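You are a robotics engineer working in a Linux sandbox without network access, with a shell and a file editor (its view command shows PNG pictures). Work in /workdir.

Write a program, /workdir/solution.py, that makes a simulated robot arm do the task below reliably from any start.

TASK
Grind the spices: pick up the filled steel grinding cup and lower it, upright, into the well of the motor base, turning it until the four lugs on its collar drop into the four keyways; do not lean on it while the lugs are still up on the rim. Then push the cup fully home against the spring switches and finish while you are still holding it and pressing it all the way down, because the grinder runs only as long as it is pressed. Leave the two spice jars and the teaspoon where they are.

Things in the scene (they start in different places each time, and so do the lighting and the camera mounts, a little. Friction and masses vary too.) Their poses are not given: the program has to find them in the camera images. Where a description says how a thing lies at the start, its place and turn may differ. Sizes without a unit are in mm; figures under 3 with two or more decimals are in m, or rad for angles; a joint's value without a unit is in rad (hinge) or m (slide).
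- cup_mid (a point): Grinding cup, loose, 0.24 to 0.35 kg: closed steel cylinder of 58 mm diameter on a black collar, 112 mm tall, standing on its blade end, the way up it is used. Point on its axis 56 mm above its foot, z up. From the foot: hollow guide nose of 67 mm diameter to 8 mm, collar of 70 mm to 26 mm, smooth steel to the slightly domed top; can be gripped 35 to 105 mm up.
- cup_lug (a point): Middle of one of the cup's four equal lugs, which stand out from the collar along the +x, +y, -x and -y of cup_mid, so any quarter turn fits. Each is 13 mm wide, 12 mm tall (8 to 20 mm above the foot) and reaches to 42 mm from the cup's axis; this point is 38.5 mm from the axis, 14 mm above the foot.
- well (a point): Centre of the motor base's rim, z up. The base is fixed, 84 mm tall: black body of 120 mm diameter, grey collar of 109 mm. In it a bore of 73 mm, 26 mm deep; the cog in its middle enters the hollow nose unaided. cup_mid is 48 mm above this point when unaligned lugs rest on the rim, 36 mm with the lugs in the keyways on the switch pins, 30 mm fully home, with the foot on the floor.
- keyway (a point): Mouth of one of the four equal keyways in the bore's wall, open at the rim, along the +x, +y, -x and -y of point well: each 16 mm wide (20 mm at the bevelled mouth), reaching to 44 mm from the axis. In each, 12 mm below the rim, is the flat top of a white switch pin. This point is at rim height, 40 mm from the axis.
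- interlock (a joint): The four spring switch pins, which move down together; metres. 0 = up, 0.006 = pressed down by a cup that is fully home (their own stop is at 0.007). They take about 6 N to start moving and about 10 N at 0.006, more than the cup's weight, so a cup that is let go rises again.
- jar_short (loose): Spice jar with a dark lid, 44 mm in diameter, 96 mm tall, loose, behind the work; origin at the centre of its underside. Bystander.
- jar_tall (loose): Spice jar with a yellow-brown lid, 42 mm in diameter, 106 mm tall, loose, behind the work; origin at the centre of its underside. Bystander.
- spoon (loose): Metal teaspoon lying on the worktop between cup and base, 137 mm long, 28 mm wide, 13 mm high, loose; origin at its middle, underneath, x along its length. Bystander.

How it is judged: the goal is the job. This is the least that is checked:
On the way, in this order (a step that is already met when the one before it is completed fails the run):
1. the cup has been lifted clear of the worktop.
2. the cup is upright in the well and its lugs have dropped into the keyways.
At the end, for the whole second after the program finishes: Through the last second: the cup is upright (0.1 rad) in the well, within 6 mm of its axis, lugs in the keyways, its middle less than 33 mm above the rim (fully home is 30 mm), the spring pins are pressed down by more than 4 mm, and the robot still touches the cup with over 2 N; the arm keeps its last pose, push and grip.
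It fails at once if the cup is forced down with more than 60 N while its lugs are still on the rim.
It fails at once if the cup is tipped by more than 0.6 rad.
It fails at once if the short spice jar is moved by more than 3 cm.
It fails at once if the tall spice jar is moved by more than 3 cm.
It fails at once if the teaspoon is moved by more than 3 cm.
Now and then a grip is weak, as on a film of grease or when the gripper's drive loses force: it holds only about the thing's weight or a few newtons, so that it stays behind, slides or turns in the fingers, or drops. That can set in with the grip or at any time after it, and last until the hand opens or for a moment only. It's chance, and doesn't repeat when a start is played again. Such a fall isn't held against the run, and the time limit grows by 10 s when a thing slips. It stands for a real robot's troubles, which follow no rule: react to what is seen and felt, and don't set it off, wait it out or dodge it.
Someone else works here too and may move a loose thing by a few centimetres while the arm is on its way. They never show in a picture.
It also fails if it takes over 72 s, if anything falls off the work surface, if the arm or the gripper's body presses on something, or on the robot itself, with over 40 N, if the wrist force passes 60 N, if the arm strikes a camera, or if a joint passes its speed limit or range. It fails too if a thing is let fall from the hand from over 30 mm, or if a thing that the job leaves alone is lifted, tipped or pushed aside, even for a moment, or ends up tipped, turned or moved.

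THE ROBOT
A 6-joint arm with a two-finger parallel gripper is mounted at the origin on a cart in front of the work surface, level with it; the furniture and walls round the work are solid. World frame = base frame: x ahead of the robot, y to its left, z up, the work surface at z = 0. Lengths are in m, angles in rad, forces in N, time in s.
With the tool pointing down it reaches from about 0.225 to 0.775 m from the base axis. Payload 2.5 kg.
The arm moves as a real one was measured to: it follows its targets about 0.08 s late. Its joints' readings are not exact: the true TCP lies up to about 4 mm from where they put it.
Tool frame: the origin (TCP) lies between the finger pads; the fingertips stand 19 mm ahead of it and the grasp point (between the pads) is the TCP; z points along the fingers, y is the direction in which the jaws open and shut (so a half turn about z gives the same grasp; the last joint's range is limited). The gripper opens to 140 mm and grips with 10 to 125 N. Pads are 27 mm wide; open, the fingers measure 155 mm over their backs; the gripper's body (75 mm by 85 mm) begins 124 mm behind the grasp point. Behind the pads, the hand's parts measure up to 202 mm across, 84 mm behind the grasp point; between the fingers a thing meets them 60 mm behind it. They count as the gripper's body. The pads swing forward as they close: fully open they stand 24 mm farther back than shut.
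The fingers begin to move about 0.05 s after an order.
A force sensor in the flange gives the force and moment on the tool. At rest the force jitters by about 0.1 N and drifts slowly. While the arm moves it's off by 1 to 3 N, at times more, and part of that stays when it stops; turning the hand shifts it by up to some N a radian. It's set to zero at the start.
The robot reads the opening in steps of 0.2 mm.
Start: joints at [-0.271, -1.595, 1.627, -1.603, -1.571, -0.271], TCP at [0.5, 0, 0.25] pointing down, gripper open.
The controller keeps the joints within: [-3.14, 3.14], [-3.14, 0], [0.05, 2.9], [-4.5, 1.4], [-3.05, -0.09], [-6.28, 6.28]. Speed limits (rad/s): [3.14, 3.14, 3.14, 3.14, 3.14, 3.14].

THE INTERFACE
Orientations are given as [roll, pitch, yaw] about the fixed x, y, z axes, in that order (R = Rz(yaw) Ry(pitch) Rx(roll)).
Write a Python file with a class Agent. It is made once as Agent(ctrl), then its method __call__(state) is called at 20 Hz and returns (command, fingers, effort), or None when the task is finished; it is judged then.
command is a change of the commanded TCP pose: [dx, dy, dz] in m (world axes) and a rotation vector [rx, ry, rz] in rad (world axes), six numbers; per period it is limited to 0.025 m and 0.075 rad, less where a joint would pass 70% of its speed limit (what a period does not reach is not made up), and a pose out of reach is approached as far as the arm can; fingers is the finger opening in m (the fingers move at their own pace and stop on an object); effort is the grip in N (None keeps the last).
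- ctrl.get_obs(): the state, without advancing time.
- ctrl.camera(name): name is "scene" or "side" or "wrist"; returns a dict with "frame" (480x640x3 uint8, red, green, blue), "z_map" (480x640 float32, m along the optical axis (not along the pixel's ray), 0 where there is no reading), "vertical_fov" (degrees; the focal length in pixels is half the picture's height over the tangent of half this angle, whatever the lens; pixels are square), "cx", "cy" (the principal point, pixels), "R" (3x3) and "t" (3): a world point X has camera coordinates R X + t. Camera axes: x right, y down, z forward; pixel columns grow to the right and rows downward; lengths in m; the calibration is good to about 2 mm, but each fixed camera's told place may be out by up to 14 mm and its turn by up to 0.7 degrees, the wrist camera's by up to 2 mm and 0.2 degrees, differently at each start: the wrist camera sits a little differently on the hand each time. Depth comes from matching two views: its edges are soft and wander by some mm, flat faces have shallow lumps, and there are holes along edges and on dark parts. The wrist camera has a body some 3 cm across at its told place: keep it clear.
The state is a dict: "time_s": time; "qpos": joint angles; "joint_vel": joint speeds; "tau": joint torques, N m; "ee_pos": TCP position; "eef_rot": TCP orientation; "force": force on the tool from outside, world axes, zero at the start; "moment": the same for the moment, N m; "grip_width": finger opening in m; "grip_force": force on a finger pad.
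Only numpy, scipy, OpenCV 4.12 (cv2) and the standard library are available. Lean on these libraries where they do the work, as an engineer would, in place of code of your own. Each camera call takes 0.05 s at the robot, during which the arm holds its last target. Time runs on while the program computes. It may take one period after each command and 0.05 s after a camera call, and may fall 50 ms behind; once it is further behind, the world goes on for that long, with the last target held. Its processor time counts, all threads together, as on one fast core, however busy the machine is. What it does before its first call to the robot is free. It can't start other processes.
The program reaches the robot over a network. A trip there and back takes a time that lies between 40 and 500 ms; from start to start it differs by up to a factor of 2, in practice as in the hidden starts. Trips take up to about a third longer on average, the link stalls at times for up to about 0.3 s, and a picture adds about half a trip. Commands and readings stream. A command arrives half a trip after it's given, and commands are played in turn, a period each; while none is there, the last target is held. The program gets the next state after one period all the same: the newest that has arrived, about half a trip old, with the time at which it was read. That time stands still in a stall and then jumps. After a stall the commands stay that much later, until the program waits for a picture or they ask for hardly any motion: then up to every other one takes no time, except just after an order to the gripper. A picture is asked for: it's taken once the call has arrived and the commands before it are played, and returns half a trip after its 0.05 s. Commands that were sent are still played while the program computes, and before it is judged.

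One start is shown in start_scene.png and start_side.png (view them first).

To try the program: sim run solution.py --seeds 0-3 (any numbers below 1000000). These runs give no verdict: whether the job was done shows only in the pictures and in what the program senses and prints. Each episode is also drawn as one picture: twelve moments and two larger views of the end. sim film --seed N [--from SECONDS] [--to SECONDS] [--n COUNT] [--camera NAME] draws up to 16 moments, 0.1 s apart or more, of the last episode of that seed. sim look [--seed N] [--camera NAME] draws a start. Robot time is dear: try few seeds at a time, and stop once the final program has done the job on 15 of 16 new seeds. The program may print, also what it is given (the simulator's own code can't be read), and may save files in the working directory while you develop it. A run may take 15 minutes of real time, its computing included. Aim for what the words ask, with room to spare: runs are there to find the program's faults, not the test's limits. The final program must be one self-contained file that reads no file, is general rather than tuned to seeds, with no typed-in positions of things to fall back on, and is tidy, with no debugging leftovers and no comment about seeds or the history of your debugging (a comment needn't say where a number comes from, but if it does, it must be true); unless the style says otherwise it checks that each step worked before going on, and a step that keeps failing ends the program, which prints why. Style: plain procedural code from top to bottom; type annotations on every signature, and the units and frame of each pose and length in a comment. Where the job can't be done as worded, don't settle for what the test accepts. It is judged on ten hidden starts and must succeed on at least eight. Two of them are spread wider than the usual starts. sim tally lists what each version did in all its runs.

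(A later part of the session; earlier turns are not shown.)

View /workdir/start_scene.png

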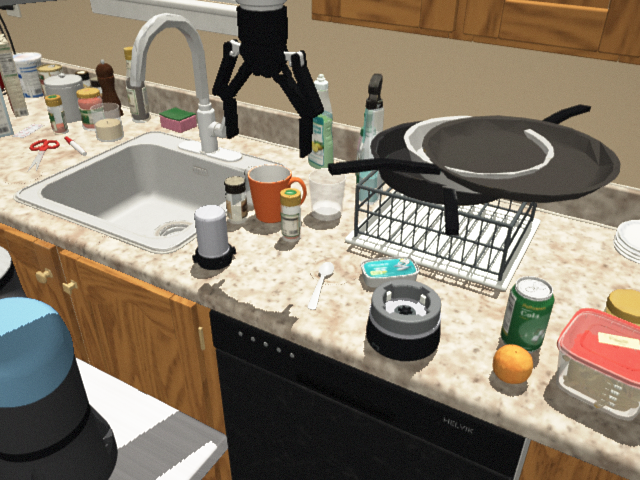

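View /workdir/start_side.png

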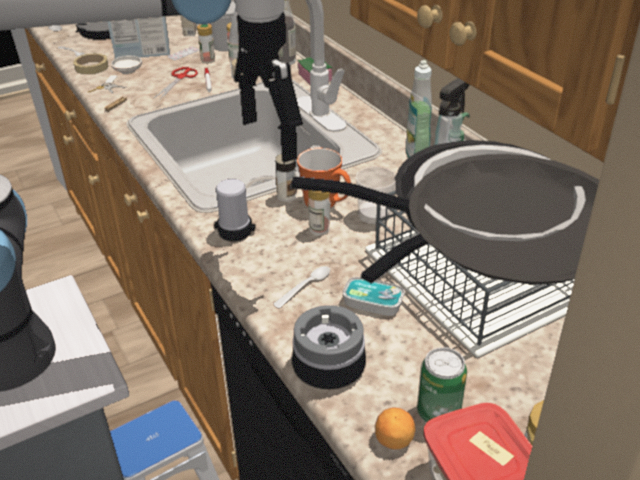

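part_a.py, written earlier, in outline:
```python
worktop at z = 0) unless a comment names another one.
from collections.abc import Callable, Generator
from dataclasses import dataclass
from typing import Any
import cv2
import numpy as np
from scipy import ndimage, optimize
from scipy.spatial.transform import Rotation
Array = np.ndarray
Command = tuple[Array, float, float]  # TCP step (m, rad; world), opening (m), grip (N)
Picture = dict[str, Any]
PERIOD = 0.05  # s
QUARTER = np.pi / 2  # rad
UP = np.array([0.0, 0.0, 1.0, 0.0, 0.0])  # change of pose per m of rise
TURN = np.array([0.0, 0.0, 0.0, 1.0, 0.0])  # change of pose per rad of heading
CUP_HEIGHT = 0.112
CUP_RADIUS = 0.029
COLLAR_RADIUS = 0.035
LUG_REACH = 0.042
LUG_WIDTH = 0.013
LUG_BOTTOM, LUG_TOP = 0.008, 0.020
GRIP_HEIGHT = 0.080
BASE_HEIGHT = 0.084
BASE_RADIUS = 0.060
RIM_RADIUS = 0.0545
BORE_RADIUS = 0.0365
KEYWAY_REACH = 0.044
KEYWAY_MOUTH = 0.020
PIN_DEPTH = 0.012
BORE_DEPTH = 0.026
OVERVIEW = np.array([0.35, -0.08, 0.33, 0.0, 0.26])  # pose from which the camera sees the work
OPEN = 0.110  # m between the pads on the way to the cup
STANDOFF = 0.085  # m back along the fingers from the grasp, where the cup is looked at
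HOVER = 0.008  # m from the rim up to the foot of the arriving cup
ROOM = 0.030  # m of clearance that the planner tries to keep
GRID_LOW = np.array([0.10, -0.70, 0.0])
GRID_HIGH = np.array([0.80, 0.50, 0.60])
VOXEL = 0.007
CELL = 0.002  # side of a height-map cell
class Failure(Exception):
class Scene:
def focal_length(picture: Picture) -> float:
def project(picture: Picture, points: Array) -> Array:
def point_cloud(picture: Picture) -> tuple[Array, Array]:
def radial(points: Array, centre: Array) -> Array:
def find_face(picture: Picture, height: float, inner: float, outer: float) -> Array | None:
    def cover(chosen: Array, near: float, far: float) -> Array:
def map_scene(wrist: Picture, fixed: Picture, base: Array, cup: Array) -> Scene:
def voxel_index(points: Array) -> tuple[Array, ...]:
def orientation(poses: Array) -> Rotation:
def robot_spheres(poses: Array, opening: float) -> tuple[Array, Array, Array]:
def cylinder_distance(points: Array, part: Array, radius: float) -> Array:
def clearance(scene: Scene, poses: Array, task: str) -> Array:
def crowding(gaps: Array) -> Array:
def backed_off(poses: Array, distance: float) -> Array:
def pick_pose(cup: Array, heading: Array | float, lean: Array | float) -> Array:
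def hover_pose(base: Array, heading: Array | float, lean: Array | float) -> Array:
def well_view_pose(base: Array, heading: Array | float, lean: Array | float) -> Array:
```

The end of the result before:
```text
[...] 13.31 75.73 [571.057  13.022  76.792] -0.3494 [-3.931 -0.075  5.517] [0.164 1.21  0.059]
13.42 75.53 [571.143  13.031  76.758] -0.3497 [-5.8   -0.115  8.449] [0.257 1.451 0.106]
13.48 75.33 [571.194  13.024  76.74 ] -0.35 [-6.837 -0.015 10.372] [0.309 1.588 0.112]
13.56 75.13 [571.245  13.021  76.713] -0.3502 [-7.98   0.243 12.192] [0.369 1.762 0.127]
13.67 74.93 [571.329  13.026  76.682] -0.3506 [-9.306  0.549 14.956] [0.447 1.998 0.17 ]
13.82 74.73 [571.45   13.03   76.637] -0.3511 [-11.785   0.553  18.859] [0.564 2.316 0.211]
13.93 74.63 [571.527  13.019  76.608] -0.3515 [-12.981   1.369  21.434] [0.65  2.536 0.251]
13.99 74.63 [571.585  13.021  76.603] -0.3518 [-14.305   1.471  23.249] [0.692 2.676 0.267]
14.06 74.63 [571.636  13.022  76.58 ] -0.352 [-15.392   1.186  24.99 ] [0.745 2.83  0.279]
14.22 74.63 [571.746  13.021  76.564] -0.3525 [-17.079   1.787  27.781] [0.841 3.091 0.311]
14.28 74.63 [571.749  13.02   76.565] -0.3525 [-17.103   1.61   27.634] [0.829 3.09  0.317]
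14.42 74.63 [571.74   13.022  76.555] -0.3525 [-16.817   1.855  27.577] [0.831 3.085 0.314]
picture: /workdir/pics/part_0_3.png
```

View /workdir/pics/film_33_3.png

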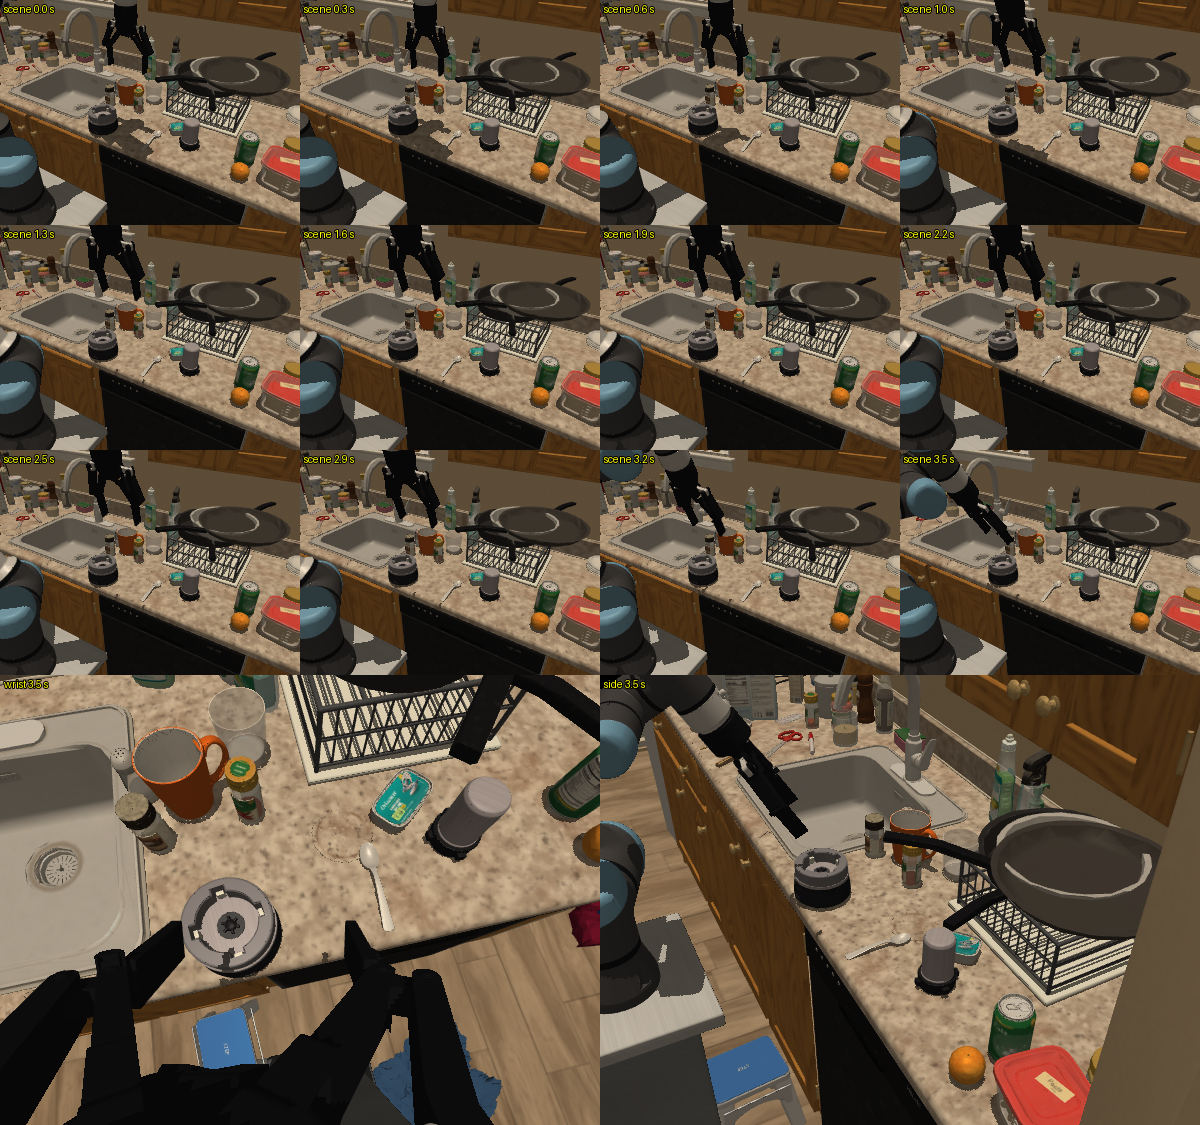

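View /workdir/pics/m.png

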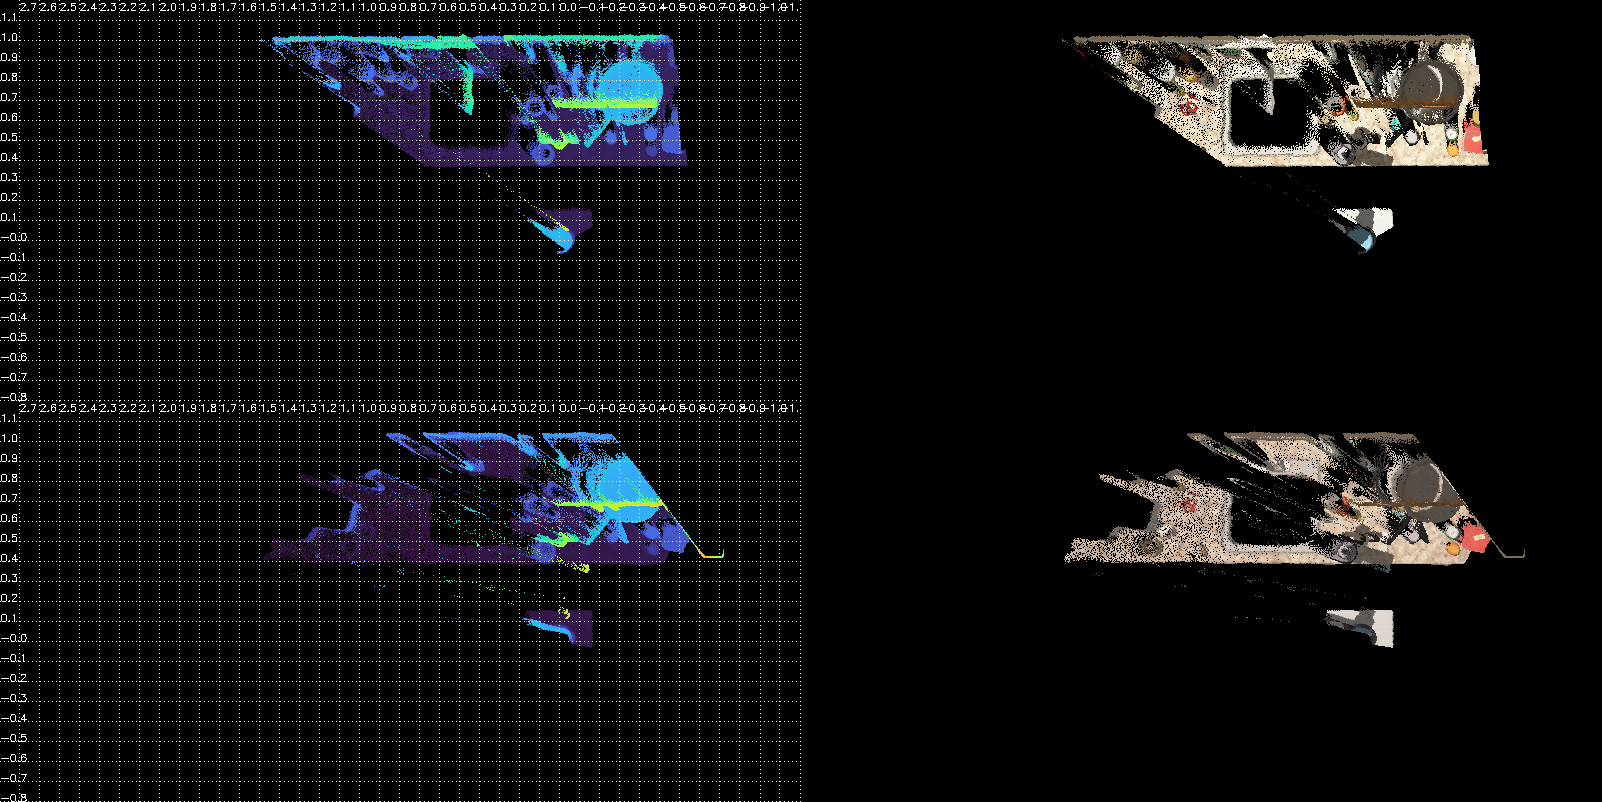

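```bash
cd /workdir; cat > a4.py <<'E'
from part_a import *
import pickle,glob,time,u
np.set_printoptions(precision=2,suppress=True,linewidth=200)
rows=[]
for f in sorted(glob.glob('data/c*')):
    d=pickle.load(open(f,'rb')); print(f); row=[]
    for k in ('over','cup','at','closed','lift','press'):
        c=find_face(d[k],CUP_HEIGHT+(.012 if k=='lift' else 0),0,CUP_RADIUS); P=point_cloud(d[k])[0]
        for _ in range(3):
            q=P[(radial(P,c)<.036)&(abs(P[:,2]-c[2])<.005)]; c[:2]=q[:,:2].mean(0)
        q=P[(radial(P,c)<.021)&(abs(P[:,2]-c[2])<.005)]-c
        co=np.linalg.lstsq(np.c_[q[:,:2],np.ones(len(q)),(q[:,:2]**2).sum(1)],q[:,2],rcond=None)[0]
        tz=np.median(P[(abs(P[:,2])<.01)&(radial(P,c)<.12),2])
        print('  ',k,c*1000,'rel',(c-d[k]['st']['ee_pos'])*1000,'tilt',np.degrees(-co[:2]),'dome@20',(co[3]*.4).round(2),'table',round(tz*1000,2))
        if k not in('over','cup'): row.append(cv2.resize((255*(d[k]['frame'][205:365,200:360,::-1]/255)**.6).astype(np.uint8),None,fx=2.5,fy=2.5,interpolation=cv2.INTER_CUBIC))
    row.append(cv2.resize(d['well']['frame'][175:335,215:375,::-1],None,fx=2.5,fy=2.5,interpolation=cv2.INTER_CUBIC))
    rows.append(np.hstack(row))
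cv2.imwrite('pics/m.png',np.vstack(rows))
d=pickle.load(open('data/c02.pkl','rb'))
for st,p in d['log']:
    if 9<st['time_s']<12.5: print(round(st['time_s'],2),round(p[2]*1000,2),st['ee_pos']*1000,st['force'],st['moment'],round(st['grip_width']*1000,1),round(st['grip_force'],1))
E
python3 a4.py
```

View /workdir/pics/m.png

```text
data/c00.pkl
   over [466.09  48.37 109.7 ] rel [ 116.09  128.38 -220.5 ] tilt [-0.9  -0.78] dome@20 -0.45 table -2.16
   cup [468.37  49.17 110.04] rel [ 30.44   0.15 -47.72] tilt [-0.01 -0.13] dome@20 -0.4 table -1.83
   at [469.17  49.91 110.36] rel [ 0.17  0.89 32.13] tilt [ 0.14 -0.08] dome@20 -0.41 table -1.62
   closed [469.15  49.26 110.62] rel [-0.04  0.24 32.1 ] tilt [ 0.27 -0.54] dome@20 -0.35 table -1.69
   lift [468.84  49.33 122.05] rel [ 0.06  0.29 32.09] tilt [ 0.22 -0.63] dome@20 -0.42 table -1.61
   press [469.58  49.54 110.56] rel [ 0.01  0.44 32.15] tilt [ 0.74 -0.43] dome@20 -0.38 table -1.8
data/c02.pkl
   over [553.24  19.94 105.51] rel [ 203.23   99.97 -224.69] tilt [ 0.1  -0.81] dome@20 -0.86 table -6.77
   cup [571.58  12.4  107.83] rel [ 47.64  -8.63 -45.73] tilt [0.03 0.22] dome@20 -0.35 table -4.54
   at [572.98  13.02 108.59] rel [ 1.97  0.01 32.57] tilt [0.09 0.03] dome@20 -0.35 table -3.9
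   closed [573.11  13.36 108.66] rel [ 1.93  0.27 32.4 ] tilt [0.1  0.04] dome@20 -0.42 table -3.93
   lift [574.6   13.27 116.37] rel [ 3.86  0.22 28.72] tilt [ 1.02 -0.07] dome@20 -0.3 table -3.89
   press [579.54  13.14 110.31] rel [ 7.8   0.12 33.75] tilt [ 3.87 -0.04] dome@20 -0.35 table -4.13
data/c06.pkl
   over [594.15  15.66 108.76] rel [ 244.14   95.69 -221.42] tilt [-0.35 -0.83] dome@20 -0.72 table -3.18
   cup [599.33  16.95 111.11] rel [  4.85  28.91 -45.72] tilt [ 0.43 -0.14] dome@20 -0.45 table -0.76
   at [600.05  18.12 111.4 ] rel [ 1.04  1.12 32.09] tilt [0.55 0.13] dome@20 -0.36 table -0.62
   closed [599.12  17.95 111.36] rel [-0.03  1.03 31.72] tilt [0.29 0.2 ] dome@20 -0.38 table -0.76
   lift [598.92  18.02 122.76] rel [ 0.08  1.02 31.68] tilt [0.36 0.16] dome@20 -0.41 table -0.71
   press [598.92  18.06 111.2 ] rel [-0.07  1.06 31.77] tilt [0.36 0.11] dome@20 -0.36 table -0.89
data/c07.pkl
   over [ 465.26 -322.49  109.39] rel [ 115.25 -242.49 -220.81] tilt [0.19 1.01] dome@20 -0.68 table -2.84
   cup [ 465.45 -323.88  109.02] rel [ 42.94   1.12 -42.16] tilt [-0.33 -0.07] dome@20 -0.4 table -3.09
   at [ 466.82 -324.14  109.69] rel [-0.19 -1.15 32.49] tilt [-0.01 -0.28] dome@20 -0.42 table -2.46
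   closed [ 466.9  -322.38  109.88] rel [-0.23  0.81 32.29] tilt [0.01 0.33] dome@20 -0.47 table -2.62
   lift [ 466.59 -321.98  121.13] rel [-0.26  0.88 32.2 ] tilt [-0.01  0.2 ] dome@20 -0.48 table -2.51
   press [ 467.18 -322.22  109.82] rel [-0.22  0.84 32.36] tilt [0.26 0.07] dome@20 -0.51 table -2.71
9.1 75.83 [571.01  13.    76.03] [-0.23 -0.56  0.49] [ 0.    0.66 -0.  ] 109.9 0.0
9.15 75.83 [571.01  13.    76.03] [-0.19 -0.73  0.49] [ 0.01  0.65 -0.01] 109.9 0.0
9.19 75.83 [571.01  13.01  76.03] [-0.19 -0.62  0.68] [ 0.    0.66 -0.  ] 109.9 0.0
9.24 75.83 [571.01  13.    76.03] [-0.26 -0.58  0.41] [-0.    0.66 -0.  ] 109.9 0.0
9.29 75.83 [571.    13.    76.03] [-0.26 -0.68  0.4 ] [-0.01  0.66 -0.02] 109.9 0.0
9.34 75.83 [571.01  13.    76.04] [-0.15 -0.56  0.37] [-0.02  0.65 -0.  ] 104.0 0.0
9.35 75.83 [571.01  13.    76.04] [ 0.01 -0.47  0.23] [-0.01  0.65 -0.01] 102.1 0.0
9.38 75.83 [571.01  13.01  76.04] [-0.44 -0.81  0.47] [ 0.    0.65 -0.01] 93.8 0.0
9.47 75.83 [571.01  13.    76.03] [-0.31 -0.5   0.43] [-0.01  0.65 -0.01] 73.1 0.0
9.53 75.83 [571.04  13.07  76.05] [-4.96 -0.94 14.51] [0.46 0.36 0.21] 56.8 30.9
9.58 75.83 [571.22  13.05  76.33] [-0.99  0.45  3.88] [0.17 0.51 0.08] 56.1 60.0
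9.62 75.83 [571.22  13.05  76.34] [-1.27  0.36  3.62] [0.16 0.52 0.09] 56.1 60.1
9.62 75.83 [571.22  13.05  76.34] [-1.27  0.36  3.62] [0.16 0.52 0.09] 56.1 60.1
9.74 75.83 [571.2   13.07  76.31] [-0.96  0.48  2.68] [0.22 0.51 0.09] 56.1 59.8
9.78 75.83 [571.19  13.07  76.29] [-0.95  0.39  3.03] [0.21 0.51 0.08] 56.1 59.9
9.82 75.83 [571.2   13.08  76.3 ] [-1.04  0.5   3.2 ] [0.21 0.5  0.08] 56.1 59.9
9.87 75.83 [571.19  13.08  76.29] [-1.18  0.52  3.19] [0.2  0.51 0.08] 56.1 59.9
9.92 75.83 [571.19  13.08  76.3 ] [-1.1   0.21  3.1 ] [0.2  0.51 0.07] 56.1 59.9
9.99 75.83 [571.19  13.08  76.29] [-1.14  0.56  3.13] [0.22 0.51 0.09] 56.1 59.9
10.04 75.83 [571.2   13.08  76.3 ] [-1.31  0.62  3.23] [0.21 0.51 0.08] 56.1 59.9
10.56 75.83 [571.18  13.08  76.25] [-0.65  0.47  2.59] [0.22 0.45 0.07] 56.4 53.0
10.57 76.13 [571.18  13.08  76.26] [-0.55  0.33  2.51] [0.21 0.46 0.08] 56.4 53.0
10.62 76.98 [571.18  13.08  76.26] [-0.91  0.23  2.64] [0.21 0.46 0.08] 56.4 53.0
10.68 78.31 [571.18  13.09  76.26] [-1.04  0.32  2.34] [0.21 0.46 0.08] 56.4 53.0
10.73 79.98 [571.18  13.09  76.26] [-0.92  0.53  2.56] [0.21 0.45 0.08] 56.4 53.0
10.81 81.83 [571.14  13.08  76.29] [-0.44  0.3   1.25] [0.11 0.49 0.04] 56.4 53.1
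10.86 83.69 [570.95  13.07  76.43] [-0.74 -0.48 -1.21] [-0.    0.81 -0.  ] 56.4 52.8
10.9 85.36 [570.79  13.07  76.86] [-0.41 -0.84 -2.09] [-0.05  0.96 -0.01] 56.4 52.0
10.94 86.69 [570.7   13.06  77.7 ] [-0.53 -1.03 -2.73] [-0.04  0.98 -0.01] 56.4 50.7
10.98 87.54 [570.69  13.05  78.89] [-0.15 -0.68 -2.61] [-0.05  0.98 -0.01] 56.4 49.2
11.03 87.83 [570.7   13.06  80.61] [-0.27 -0.98 -2.69] [ 0.    0.99 -0.  ] 56.4 47.1
11.11 87.83 [570.74  13.05  83.2 ] [-0.71 -0.09 -1.88] [-0.02  0.98 -0.  ] 56.4 46.6
11.17 87.83 [570.76  13.06  85.02] [-0.54  0.1  -2.34] [-0.02  0.99 -0.  ] 56.4 46.6
11.22 87.83 [570.78  13.05  86.33] [-0.49  0.08 -1.82] [-0.01  0.99  0.01] 56.4 46.6
11.67 87.83 [570.73  13.06  87.65] [-0.53 -0.53 -2.03] [-0.01  0.99  0.  ] 56.1 53.0
11.71 87.53 [570.73  13.06  87.65] [-0.44 -0.53 -2.04] [-0.03  1.   -0.  ] 56.1 53.0
11.76 86.66 [570.73  13.05  87.66] [-0.48 -0.35 -2.13] [-0.01  1.   -0.01] 56.1 53.0
11.82 85.33 [570.73  13.06  87.65] [-0.48 -0.55 -2.07] [-0.    0.99 -0.01] 56.1 53.0
11.87 83.7 [570.73  13.06  87.65] [-0.28 -0.24 -2.14] [-0.01  1.   -0.  ] 56.1 53.0
11.92 81.97 [570.75  13.05  87.59] [-0.68 -0.31 -1.69] [-0.    0.98  0.01] 56.1 53.0
11.96 80.33 [570.77  13.04  87.34] [-0.44 -0.36 -1.48] [-0.01  0.97 -0.  ] 56.1 53.0
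12.01 79.0 [570.75  13.05  86.8 ] [-0.4  -0.63 -1.9 ] [-0.01  1.03  0.  ] 56.1 53.0
12.07 78.14 [570.79  13.05  85.98] [ 0.1  -0.57 -1.96] [-0.02  0.96  0.  ] 56.1 53.0
12.12 77.83 [570.81  13.05  84.7 ] [-0.12 -0.26 -2.73] [-0.    0.98 -0.01] 56.1 53.0
12.16 77.83 [570.79  13.05  83.37] [-0.37  0.17 -2.51] [-0.02  0.99 -0.01] 56.1 53.0
12.21 77.83 [570.76  13.05  81.68] [ 0.24 -0.78 -2.58] [-0.01  1.    0.  ] 56.1 53.0
12.26 77.83 [570.94  13.05  80.4 ] [-2.31 -0.11  4.26] [0.18 0.9  0.06] 56.1 53.4
12.29 77.73 [571.04  13.05  79.7 ] [-2.14  0.    3.64] [0.16 0.92 0.08] 56.1 53.2
12.34 77.63 [571.04  13.04  78.79] [-2.07 -0.14  3.59] [0.15 0.97 0.07] 56.1 52.6
12.41 77.53 [571.01  13.04  78.22] [-2.44  0.17  3.41] [0.13 1.   0.06] 56.1 52.5
12.47 77.43 [571.02  13.04  78.14] [-2.35 -0.03  3.28] [0.13 1.01 0.07] 56.1 52.5
```

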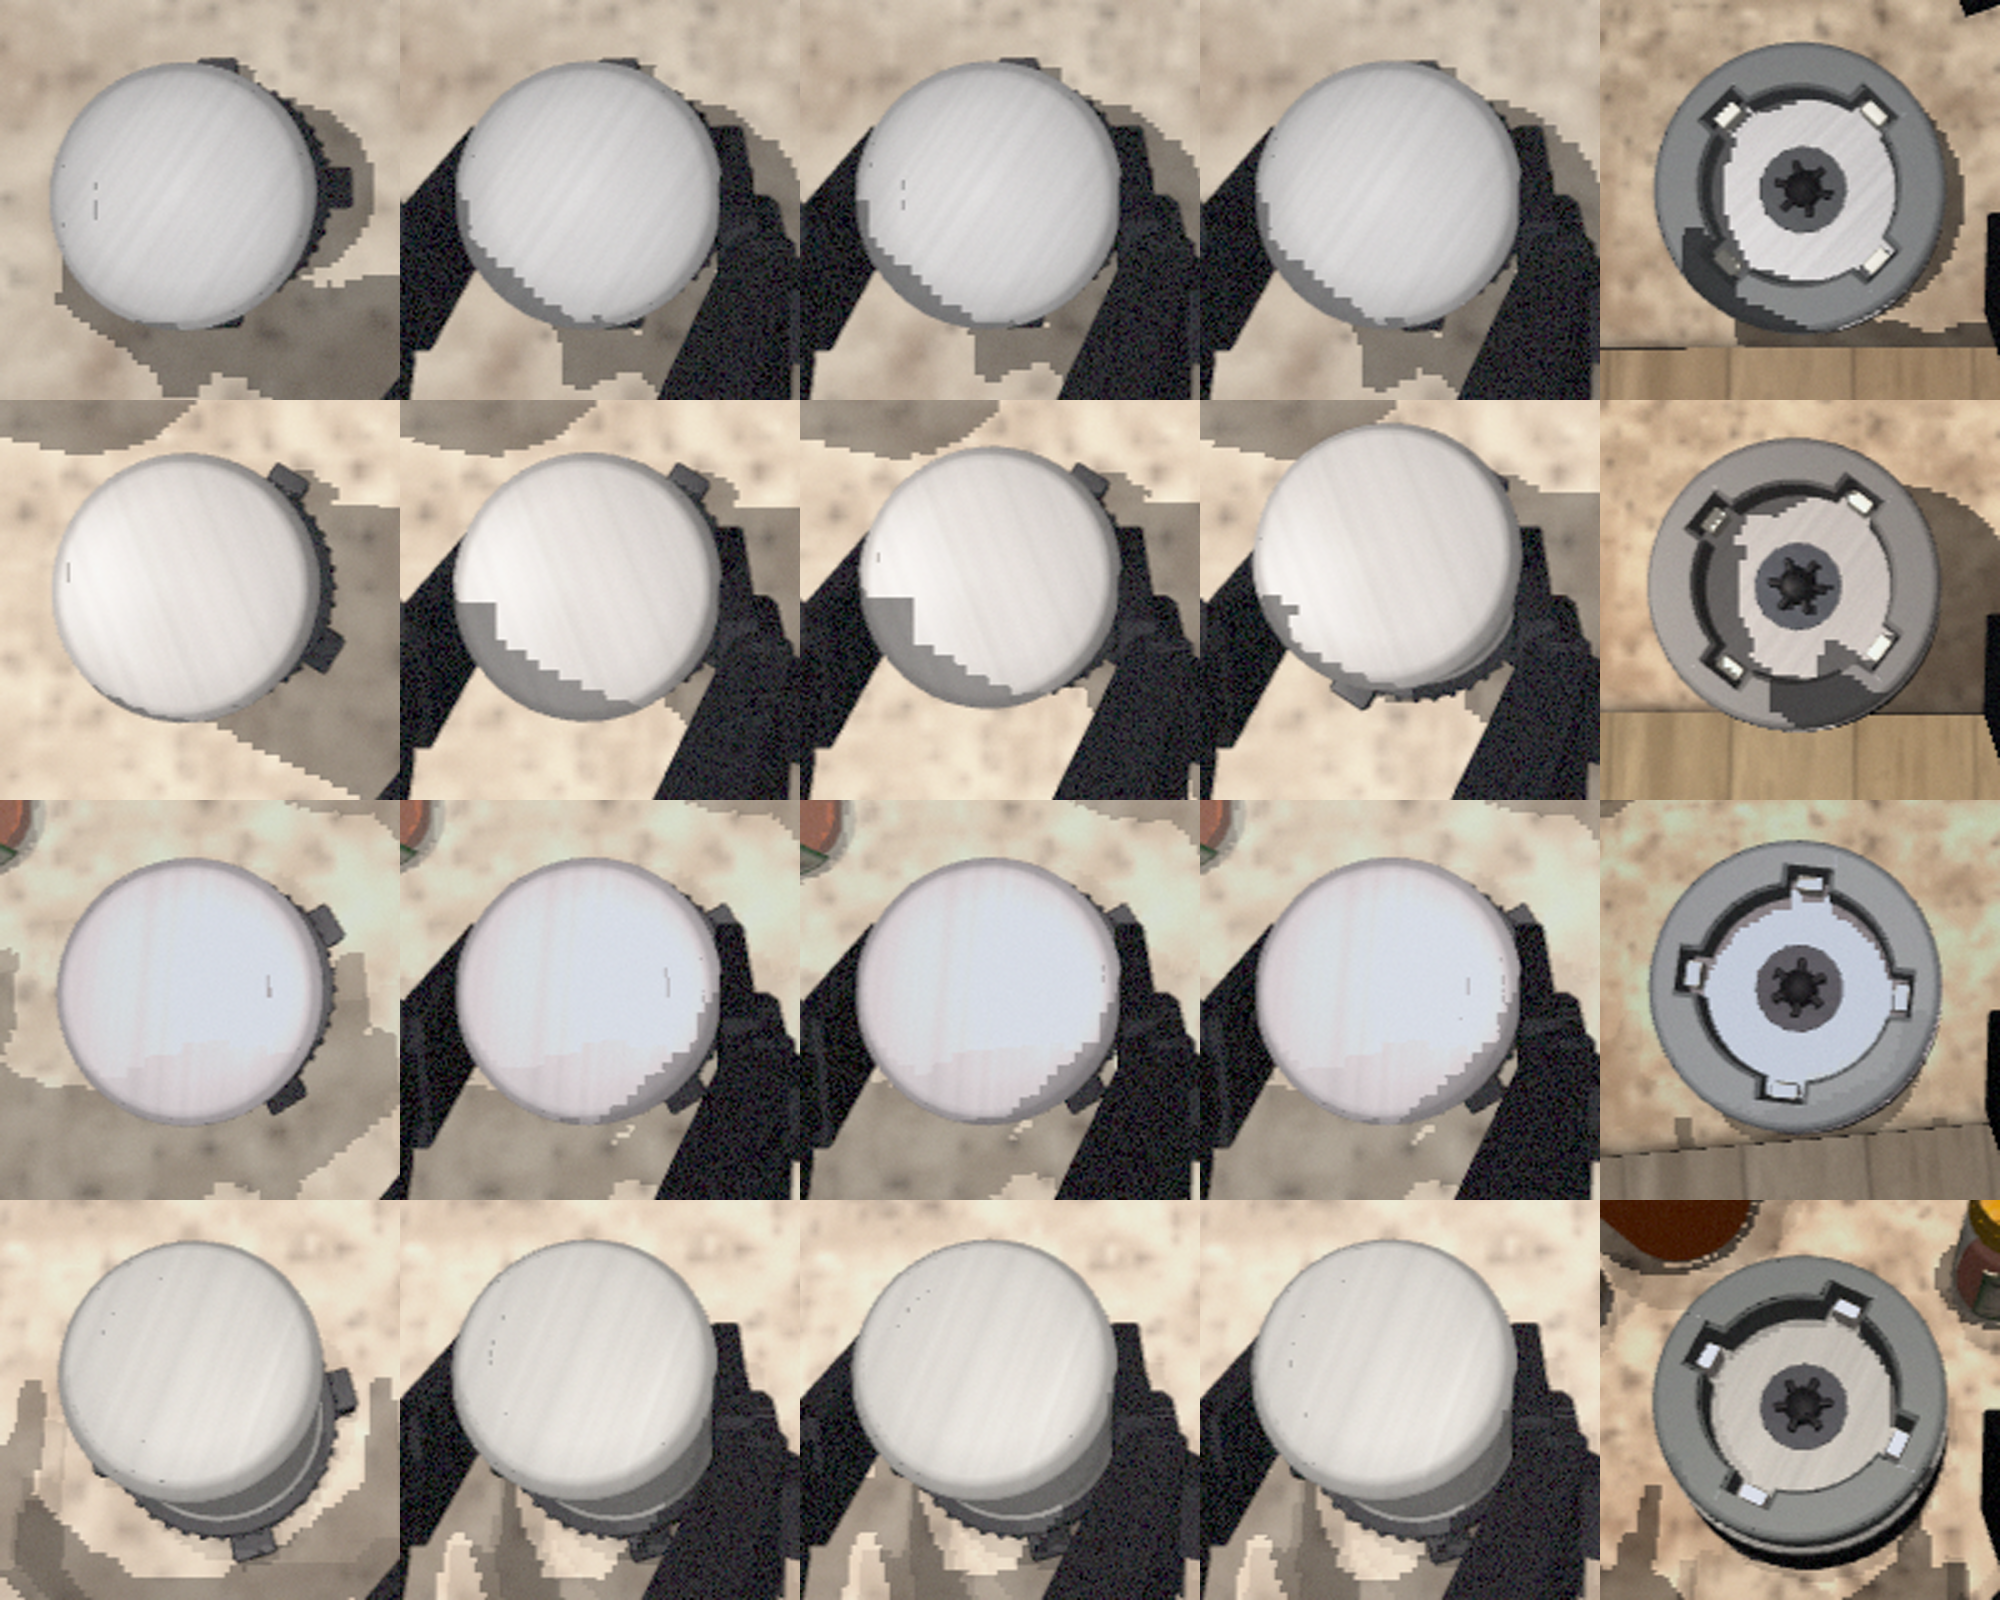

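```bash
cd /workdir; cat > part_b.py <<'E'
def sample(picture: Picture, image: Array, points: Array) -> Array:
    """Values of a one-channel image where the world points (m) appear in the picture."""
    pixels = project(picture, points)
    return ndimage.map_coordinates(image, [pixels[..., 1], pixels[..., 0]], order=1, mode="nearest")


def brightness(picture: Picture) -> Array:
    """The picture in grey levels."""
    return cv2.cvtColor(picture["frame"], cv2.COLOR_RGB2GRAY).astype(np.float32)


def placed(part: Array, points: Array) -> Array:
    """World points (m) of points given in the frame of a part, or of a pose without its lean."""
    return points @ Rotation.from_euler("z", part[3]).as_matrix().T + part[:3]


def arc(radius: float, z: float, start: float = 0.0, stop: float = 2 * np.pi) -> Array:
    """Points (m, part frame) about 2 mm apart on a level arc between two angles (rad)."""
    angles = np.linspace(start, stop, int((stop - start) * 18))
    return np.column_stack([radius * np.cos(angles), radius * np.sin(angles), np.full_like(angles, z)])


def fourfold(points: Array) -> Array:
    """The points (m, part frame) repeated at every quarter turn."""
    return np.vstack([placed(np.array([0.0, 0.0, 0.0, k * QUARTER]), points) for k in range(4)])


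def mouth_outline(grow: float) -> Array:
    """Points (m, base frame) on the rim's inner edge round bore and keyways, `grow` m outside it."""
    side, back = KEYWAY_MOUTH / 2 + grow, KEYWAY_REACH + BEVEL + grow
    return fourfold(np.vstack([
        arc(BORE_RADIUS + BEVEL + grow, 0.0, 0.33, QUARTER - 0.33),
        np.linspace([back, -0.008, 0.0], [back, 0.008, 0.0], 8),
        np.linspace([0.039, side, 0.0], [KEYWAY_REACH, side, 0.0], 6),
        np.linspace([0.039, -side, 0.0], [KEYWAY_REACH, -side, 0.0], 6)]))


def refine(score: Callable[[Array], float], part: Array, steps: Array) -> Array:
    """The nearby part with the best score; each row of steps is a small change of the part."""
    count = len(steps)
    result = optimize.minimize(
        lambda amounts: -score(part + amounts @ steps), np.zeros(count), method="Nelder-Mead",
        options={"initial_simplex": np.eye(count + 1, count), "xatol": 0.03, "fatol": np.inf})
    return part + result.x @ steps


def locate_base(picture: Picture) -> Array | None:
    """The base as a part: found by depth, then fitted to the edges of its rim in the picture."""
    middle = find_face(picture, BASE_HEIGHT, BORE_RADIUS, RIM_RADIUS)
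    if middle is None:
        return None
    image = cv2.GaussianBlur(np.log(brightness(picture) + 20), (0, 0), 0.7)
    mouth = np.array([mouth_outline(EDGE), mouth_outline(-EDGE)])
    outside = np.array([arc(RIM_RADIUS + grow, -0.001) for grow in (EDGE, -EDGE)])

    def score(part: Array) -> float:
        """How clearly the rim is brighter than its mouth and differs from what is round it."""
        rim, hollow = sample(picture, image, placed(part, mouth))
        beyond, within = sample(picture, image, placed(part, outside))
        return np.tanh(3 * (rim - hollow)).mean() + 0.7 * np.tanh(3 * np.abs(beyond - within)).mean()

    rough = max((np.append(middle, turn) for turn in np.linspace(0, QUARTER, 30)), key=score)
    return refine(score, rough, np.diag([0.001, 0.001, 0.0, 0.03])[[0, 1, 3]])


def locate_cup_top(picture: Picture, guess: Array) -> tuple[Array, Array] | None:
    """Middle (m) and upward normal of the cup's top face, near or somewhat below a guess (m)."""
    points, colours = point_cloud(picture)
    near = points[(radial(points, guess) < 0.045) & (np.abs(points[:, 2] - guess[2] + 0.015) < 0.04)
                  & (colours.max(axis=1) > 40)]  # the fingers are black
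    if len(near) < 400:
        return None
    level = near[np.abs(near[:, 2] - np.percentile(near[:, 2], 75)) < 0.005]
    middle = level.mean(axis=0)
    face = near[radial(near, middle) < 0.019]
    if len(face) < 200:
        return None
    *slope, middle[2] = np.linalg.lstsq(
        np.column_stack([face[:, :2] - middle[:2], np.ones(len(face))]), face[:, 2], rcond=None)[0]
    normal = np.array([-slope[0], -slope[1], 1.0])

    image = cv2.GaussianBlur(np.log(brightness(picture) + 60), (0, 0), 1.0)
    shoulder = np.array([arc(CUP_RADIUS - 0.0003 + grow, -0.003) for grow in (EDGE, -EDGE)])

    def score(part: Array) -> float:
        """How clearly the rounded shoulder of the cup differs from what is round it."""
        beyond, within = sample(picture, image, placed(part, shoulder))
        return np.tanh(5 * np.abs(beyond - within)).mean()

    top = refine(score, np.append(middle, 0.0), 0.001 * np.eye(2, 4))
    return top[:3], normal / np.linalg.norm(normal)


def lug_turn(picture: Picture, top: Array) -> float:
    """Turn (rad) at which the lugs of the cup standing under top (m) cover the most black."""
    image = brightness(picture)
    cup = np.append(top, 0.0)
    worktop = np.percentile(sample(picture, image, placed(cup, arc(0.065, -CUP_HEIGHT))), 80)
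    black = np.clip((0.34 - image / worktop) / 0.1, -1, 1).astype(np.float32)
    for radius, height in ((CUP_RADIUS, CUP_HEIGHT), (COLLAR_RADIUS + 0.001, 0.026)):
        ends = np.vstack([arc(radius, z - CUP_HEIGHT) for z in (0.003, height)])
        hull = cv2.convexHull(np.rint(project(picture, placed(cup, ends))).astype(np.int32))
        cv2.fillConvexPoly(black, hull, 0.0)  # the round body tells nothing of the turn
    lugs = fourfold(np.stack(np.meshgrid(
        np.linspace(COLLAR_RADIUS + 0.002, LUG_REACH - 0.001, 4),
        np.linspace(-LUG_WIDTH / 2, LUG_WIDTH / 2, 11),
        np.linspace(LUG_BOTTOM, LUG_TOP, 4) - CUP_HEIGHT), axis=-1).reshape(-1, 3))
    turns = np.linspace(0, QUARTER, 180, endpoint=False)
    cover = sample(picture, black, np.array([placed(np.append(top, turn), lugs) for turn in turns]))
    return turns[ndimage.gaussian_filter1d(cover.mean(axis=1), 3, mode="wrap").argmax()]


def locate_cup(picture: Picture) -> Array | None:
    """The cup standing on the worktop, as a part."""
    middle = find_face(picture, CUP_HEIGHT, 0.0, CUP_RADIUS)
    face = None if middle is None else locate_cup_top(picture, middle)
    return None if face is None else np.append(face[0], lug_turn(picture, face[0]))


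E
cat > a5.py <<'E'
from part_a import *
BEVEL=.0015; EDGE=.0009
exec(open('part_b.py').read())
import pickle,glob,time,u
np.set_printoptions(precision=2,suppress=True,linewidth=200)
S=np.array([1000,1000,1000,180/np.pi])
def rect(p,part,z,draw):
    g=np.linspace(.06,-.06,300); X,Y=np.meshgrid(g,g,indexing='ij')
    px=project(p,placed(part,np.dstack([X,Y,0*X+z]))).astype(np.float32)
    im=cv2.remap((255*(p['frame'][...,::-1]/255)**.7).astype(np.uint8),px[...,0],px[...,1],cv2.INTER_CUBIC)
    for q in draw: im[int(round((.06-q[0])/.12*299)),int(round((.06-q[1])/.12*299))]=(0,0,255)
    return im
lug=fourfold(np.vstack([np.linspace([.035,s*.0065,0],[.042,s*.0065,0],12) for s in(-1,1)]+[np.linspace([.042,-.0065,0],[.042,.0065,0],16)]))
rows=[]
for f in sorted(glob.glob('data/c*')):
    d=pickle.load(open(f,'rb')); print(f); row=[]
    for k in ('over','well'):
        b=locate_base(d[k]); print('  base',k,b*S); row.append(rect(d[k],b,0,np.vstack([mouth_outline(0),arc(RIM_RADIUS,0)])))
    for k in ('over','cup','at'):
        c=locate_cup(d[k]); print('  cup',k,c*S); row.append(rect(d[k],c,-.092,lug))
    for k in ('closed','lift','press'):
        t,n=locate_cup_top(d[k],c); print('  ',k,t*1000,(t-d[k]['st']['ee_pos'])*1000,np.degrees(n[:2]))
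        if k=='lift': row.append(rect(d[k],np.r_[t,0],-.003,arc(.0287,0)))
    rows.append(np.hstack(row))
cv2.imwrite('pics/m.png',np.vstack(rows))
row=[];r2=[]
for f in sorted(glob.glob('data/o*'))[1::]:
    p=pickle.load(open(f,'rb'))['wrist']; b=locate_base(p); c=locate_cup(p)
    row.append(np.hstack([rect(p,b,0,mouth_outline(0)),rect(p,c,-.092,lug)]))
cv2.imwrite('pics/m2.png',np.vstack([np.hstack(row[i:i+3]) for i in (0,3,6)]))
E
python3 a5.py
```

View /workdir/pics/m.png

View /workdir/pics/m2.png

```text
data/c00.pkl
  base over [ 439.85 -277.27   81.85   45.61]
  base well [ 441.08 -277.46   82.22   45.88]
  cup over [467.52  50.32 109.86   1.5 ]
  cup cup [468.95  50.38 110.28   1.5 ]
  cup at [470.28  50.   110.58   0.  ]
   closed [470.2   49.14 110.84] [ 1.01  0.11 32.32] [ 0.39 -0.68]
   lift [470.66  48.87 122.28] [ 1.88 -0.17 32.32] [ 0.3  -0.85]
   press [470.52  49.22 110.78] [ 0.95  0.11 32.38] [ 0.89 -0.56]
data/c02.pkl
  base over [ 424.9  -277.41   79.19   52.64]
  base well [ 426.3  -274.96   79.38   52.59]
  cup over [554.72  21.88 105.7   58.5 ]
  cup cup [572.81  13.15 108.04  58.5 ]
  cup at [573.02  13.48 108.81  57.5 ]
   closed [573.48  13.27 108.88] [ 2.3   0.18 32.62] [ 0.11 -0.01]
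   lift [575.05  13.51 115.78] [ 4.31  0.46 28.13] [ 1.18 -0.03]
   press [580.28  12.35 110.46] [ 8.54 -0.67 33.9 ] [ 4.13 -0.11]
data/c06.pkl
  base over [ 436.8  -272.72   82.21   78.49]
  base well [ 437.83 -272.1    82.54   78.8 ]
  cup over [596.11  16.52 108.97  26.  ]
  cup cup [598.66  17.98 111.34  25.5 ]
  cup at [599.44  18.27 111.61  25.  ]
   closed [599.77  18.39 111.58] [ 0.62  1.48 31.95] [0.39 0.4 ]
   lift [599.59  18.6  122.99] [ 0.74  1.59 31.9 ] [0.44 0.13]
   press [599.44  18.56 111.43] [ 0.44  1.57 32.  ] [0.44 0.15]
data/c07.pkl
  base over [545.07  52.14  79.78  64.98]
  base well [546.45  52.11  81.71  65.06]
  cup over [ 466.35 -324.18  109.58   15.  ]
  cup cup [ 467.52 -323.3   109.22   14.5 ]
  cup at [ 468.37 -323.3   109.91   14.5 ]
   closed [ 468.74 -322.02  110.11] [ 1.62  1.18 32.52] [0.45 0.27]
   lift [ 468.42 -321.8   121.37] [ 1.58  1.06 32.45] [0.44 0.11]
   press [ 469.37 -322.27  110.06] [ 1.97  0.79 32.6 ] [ 0.72 -0.02]
```

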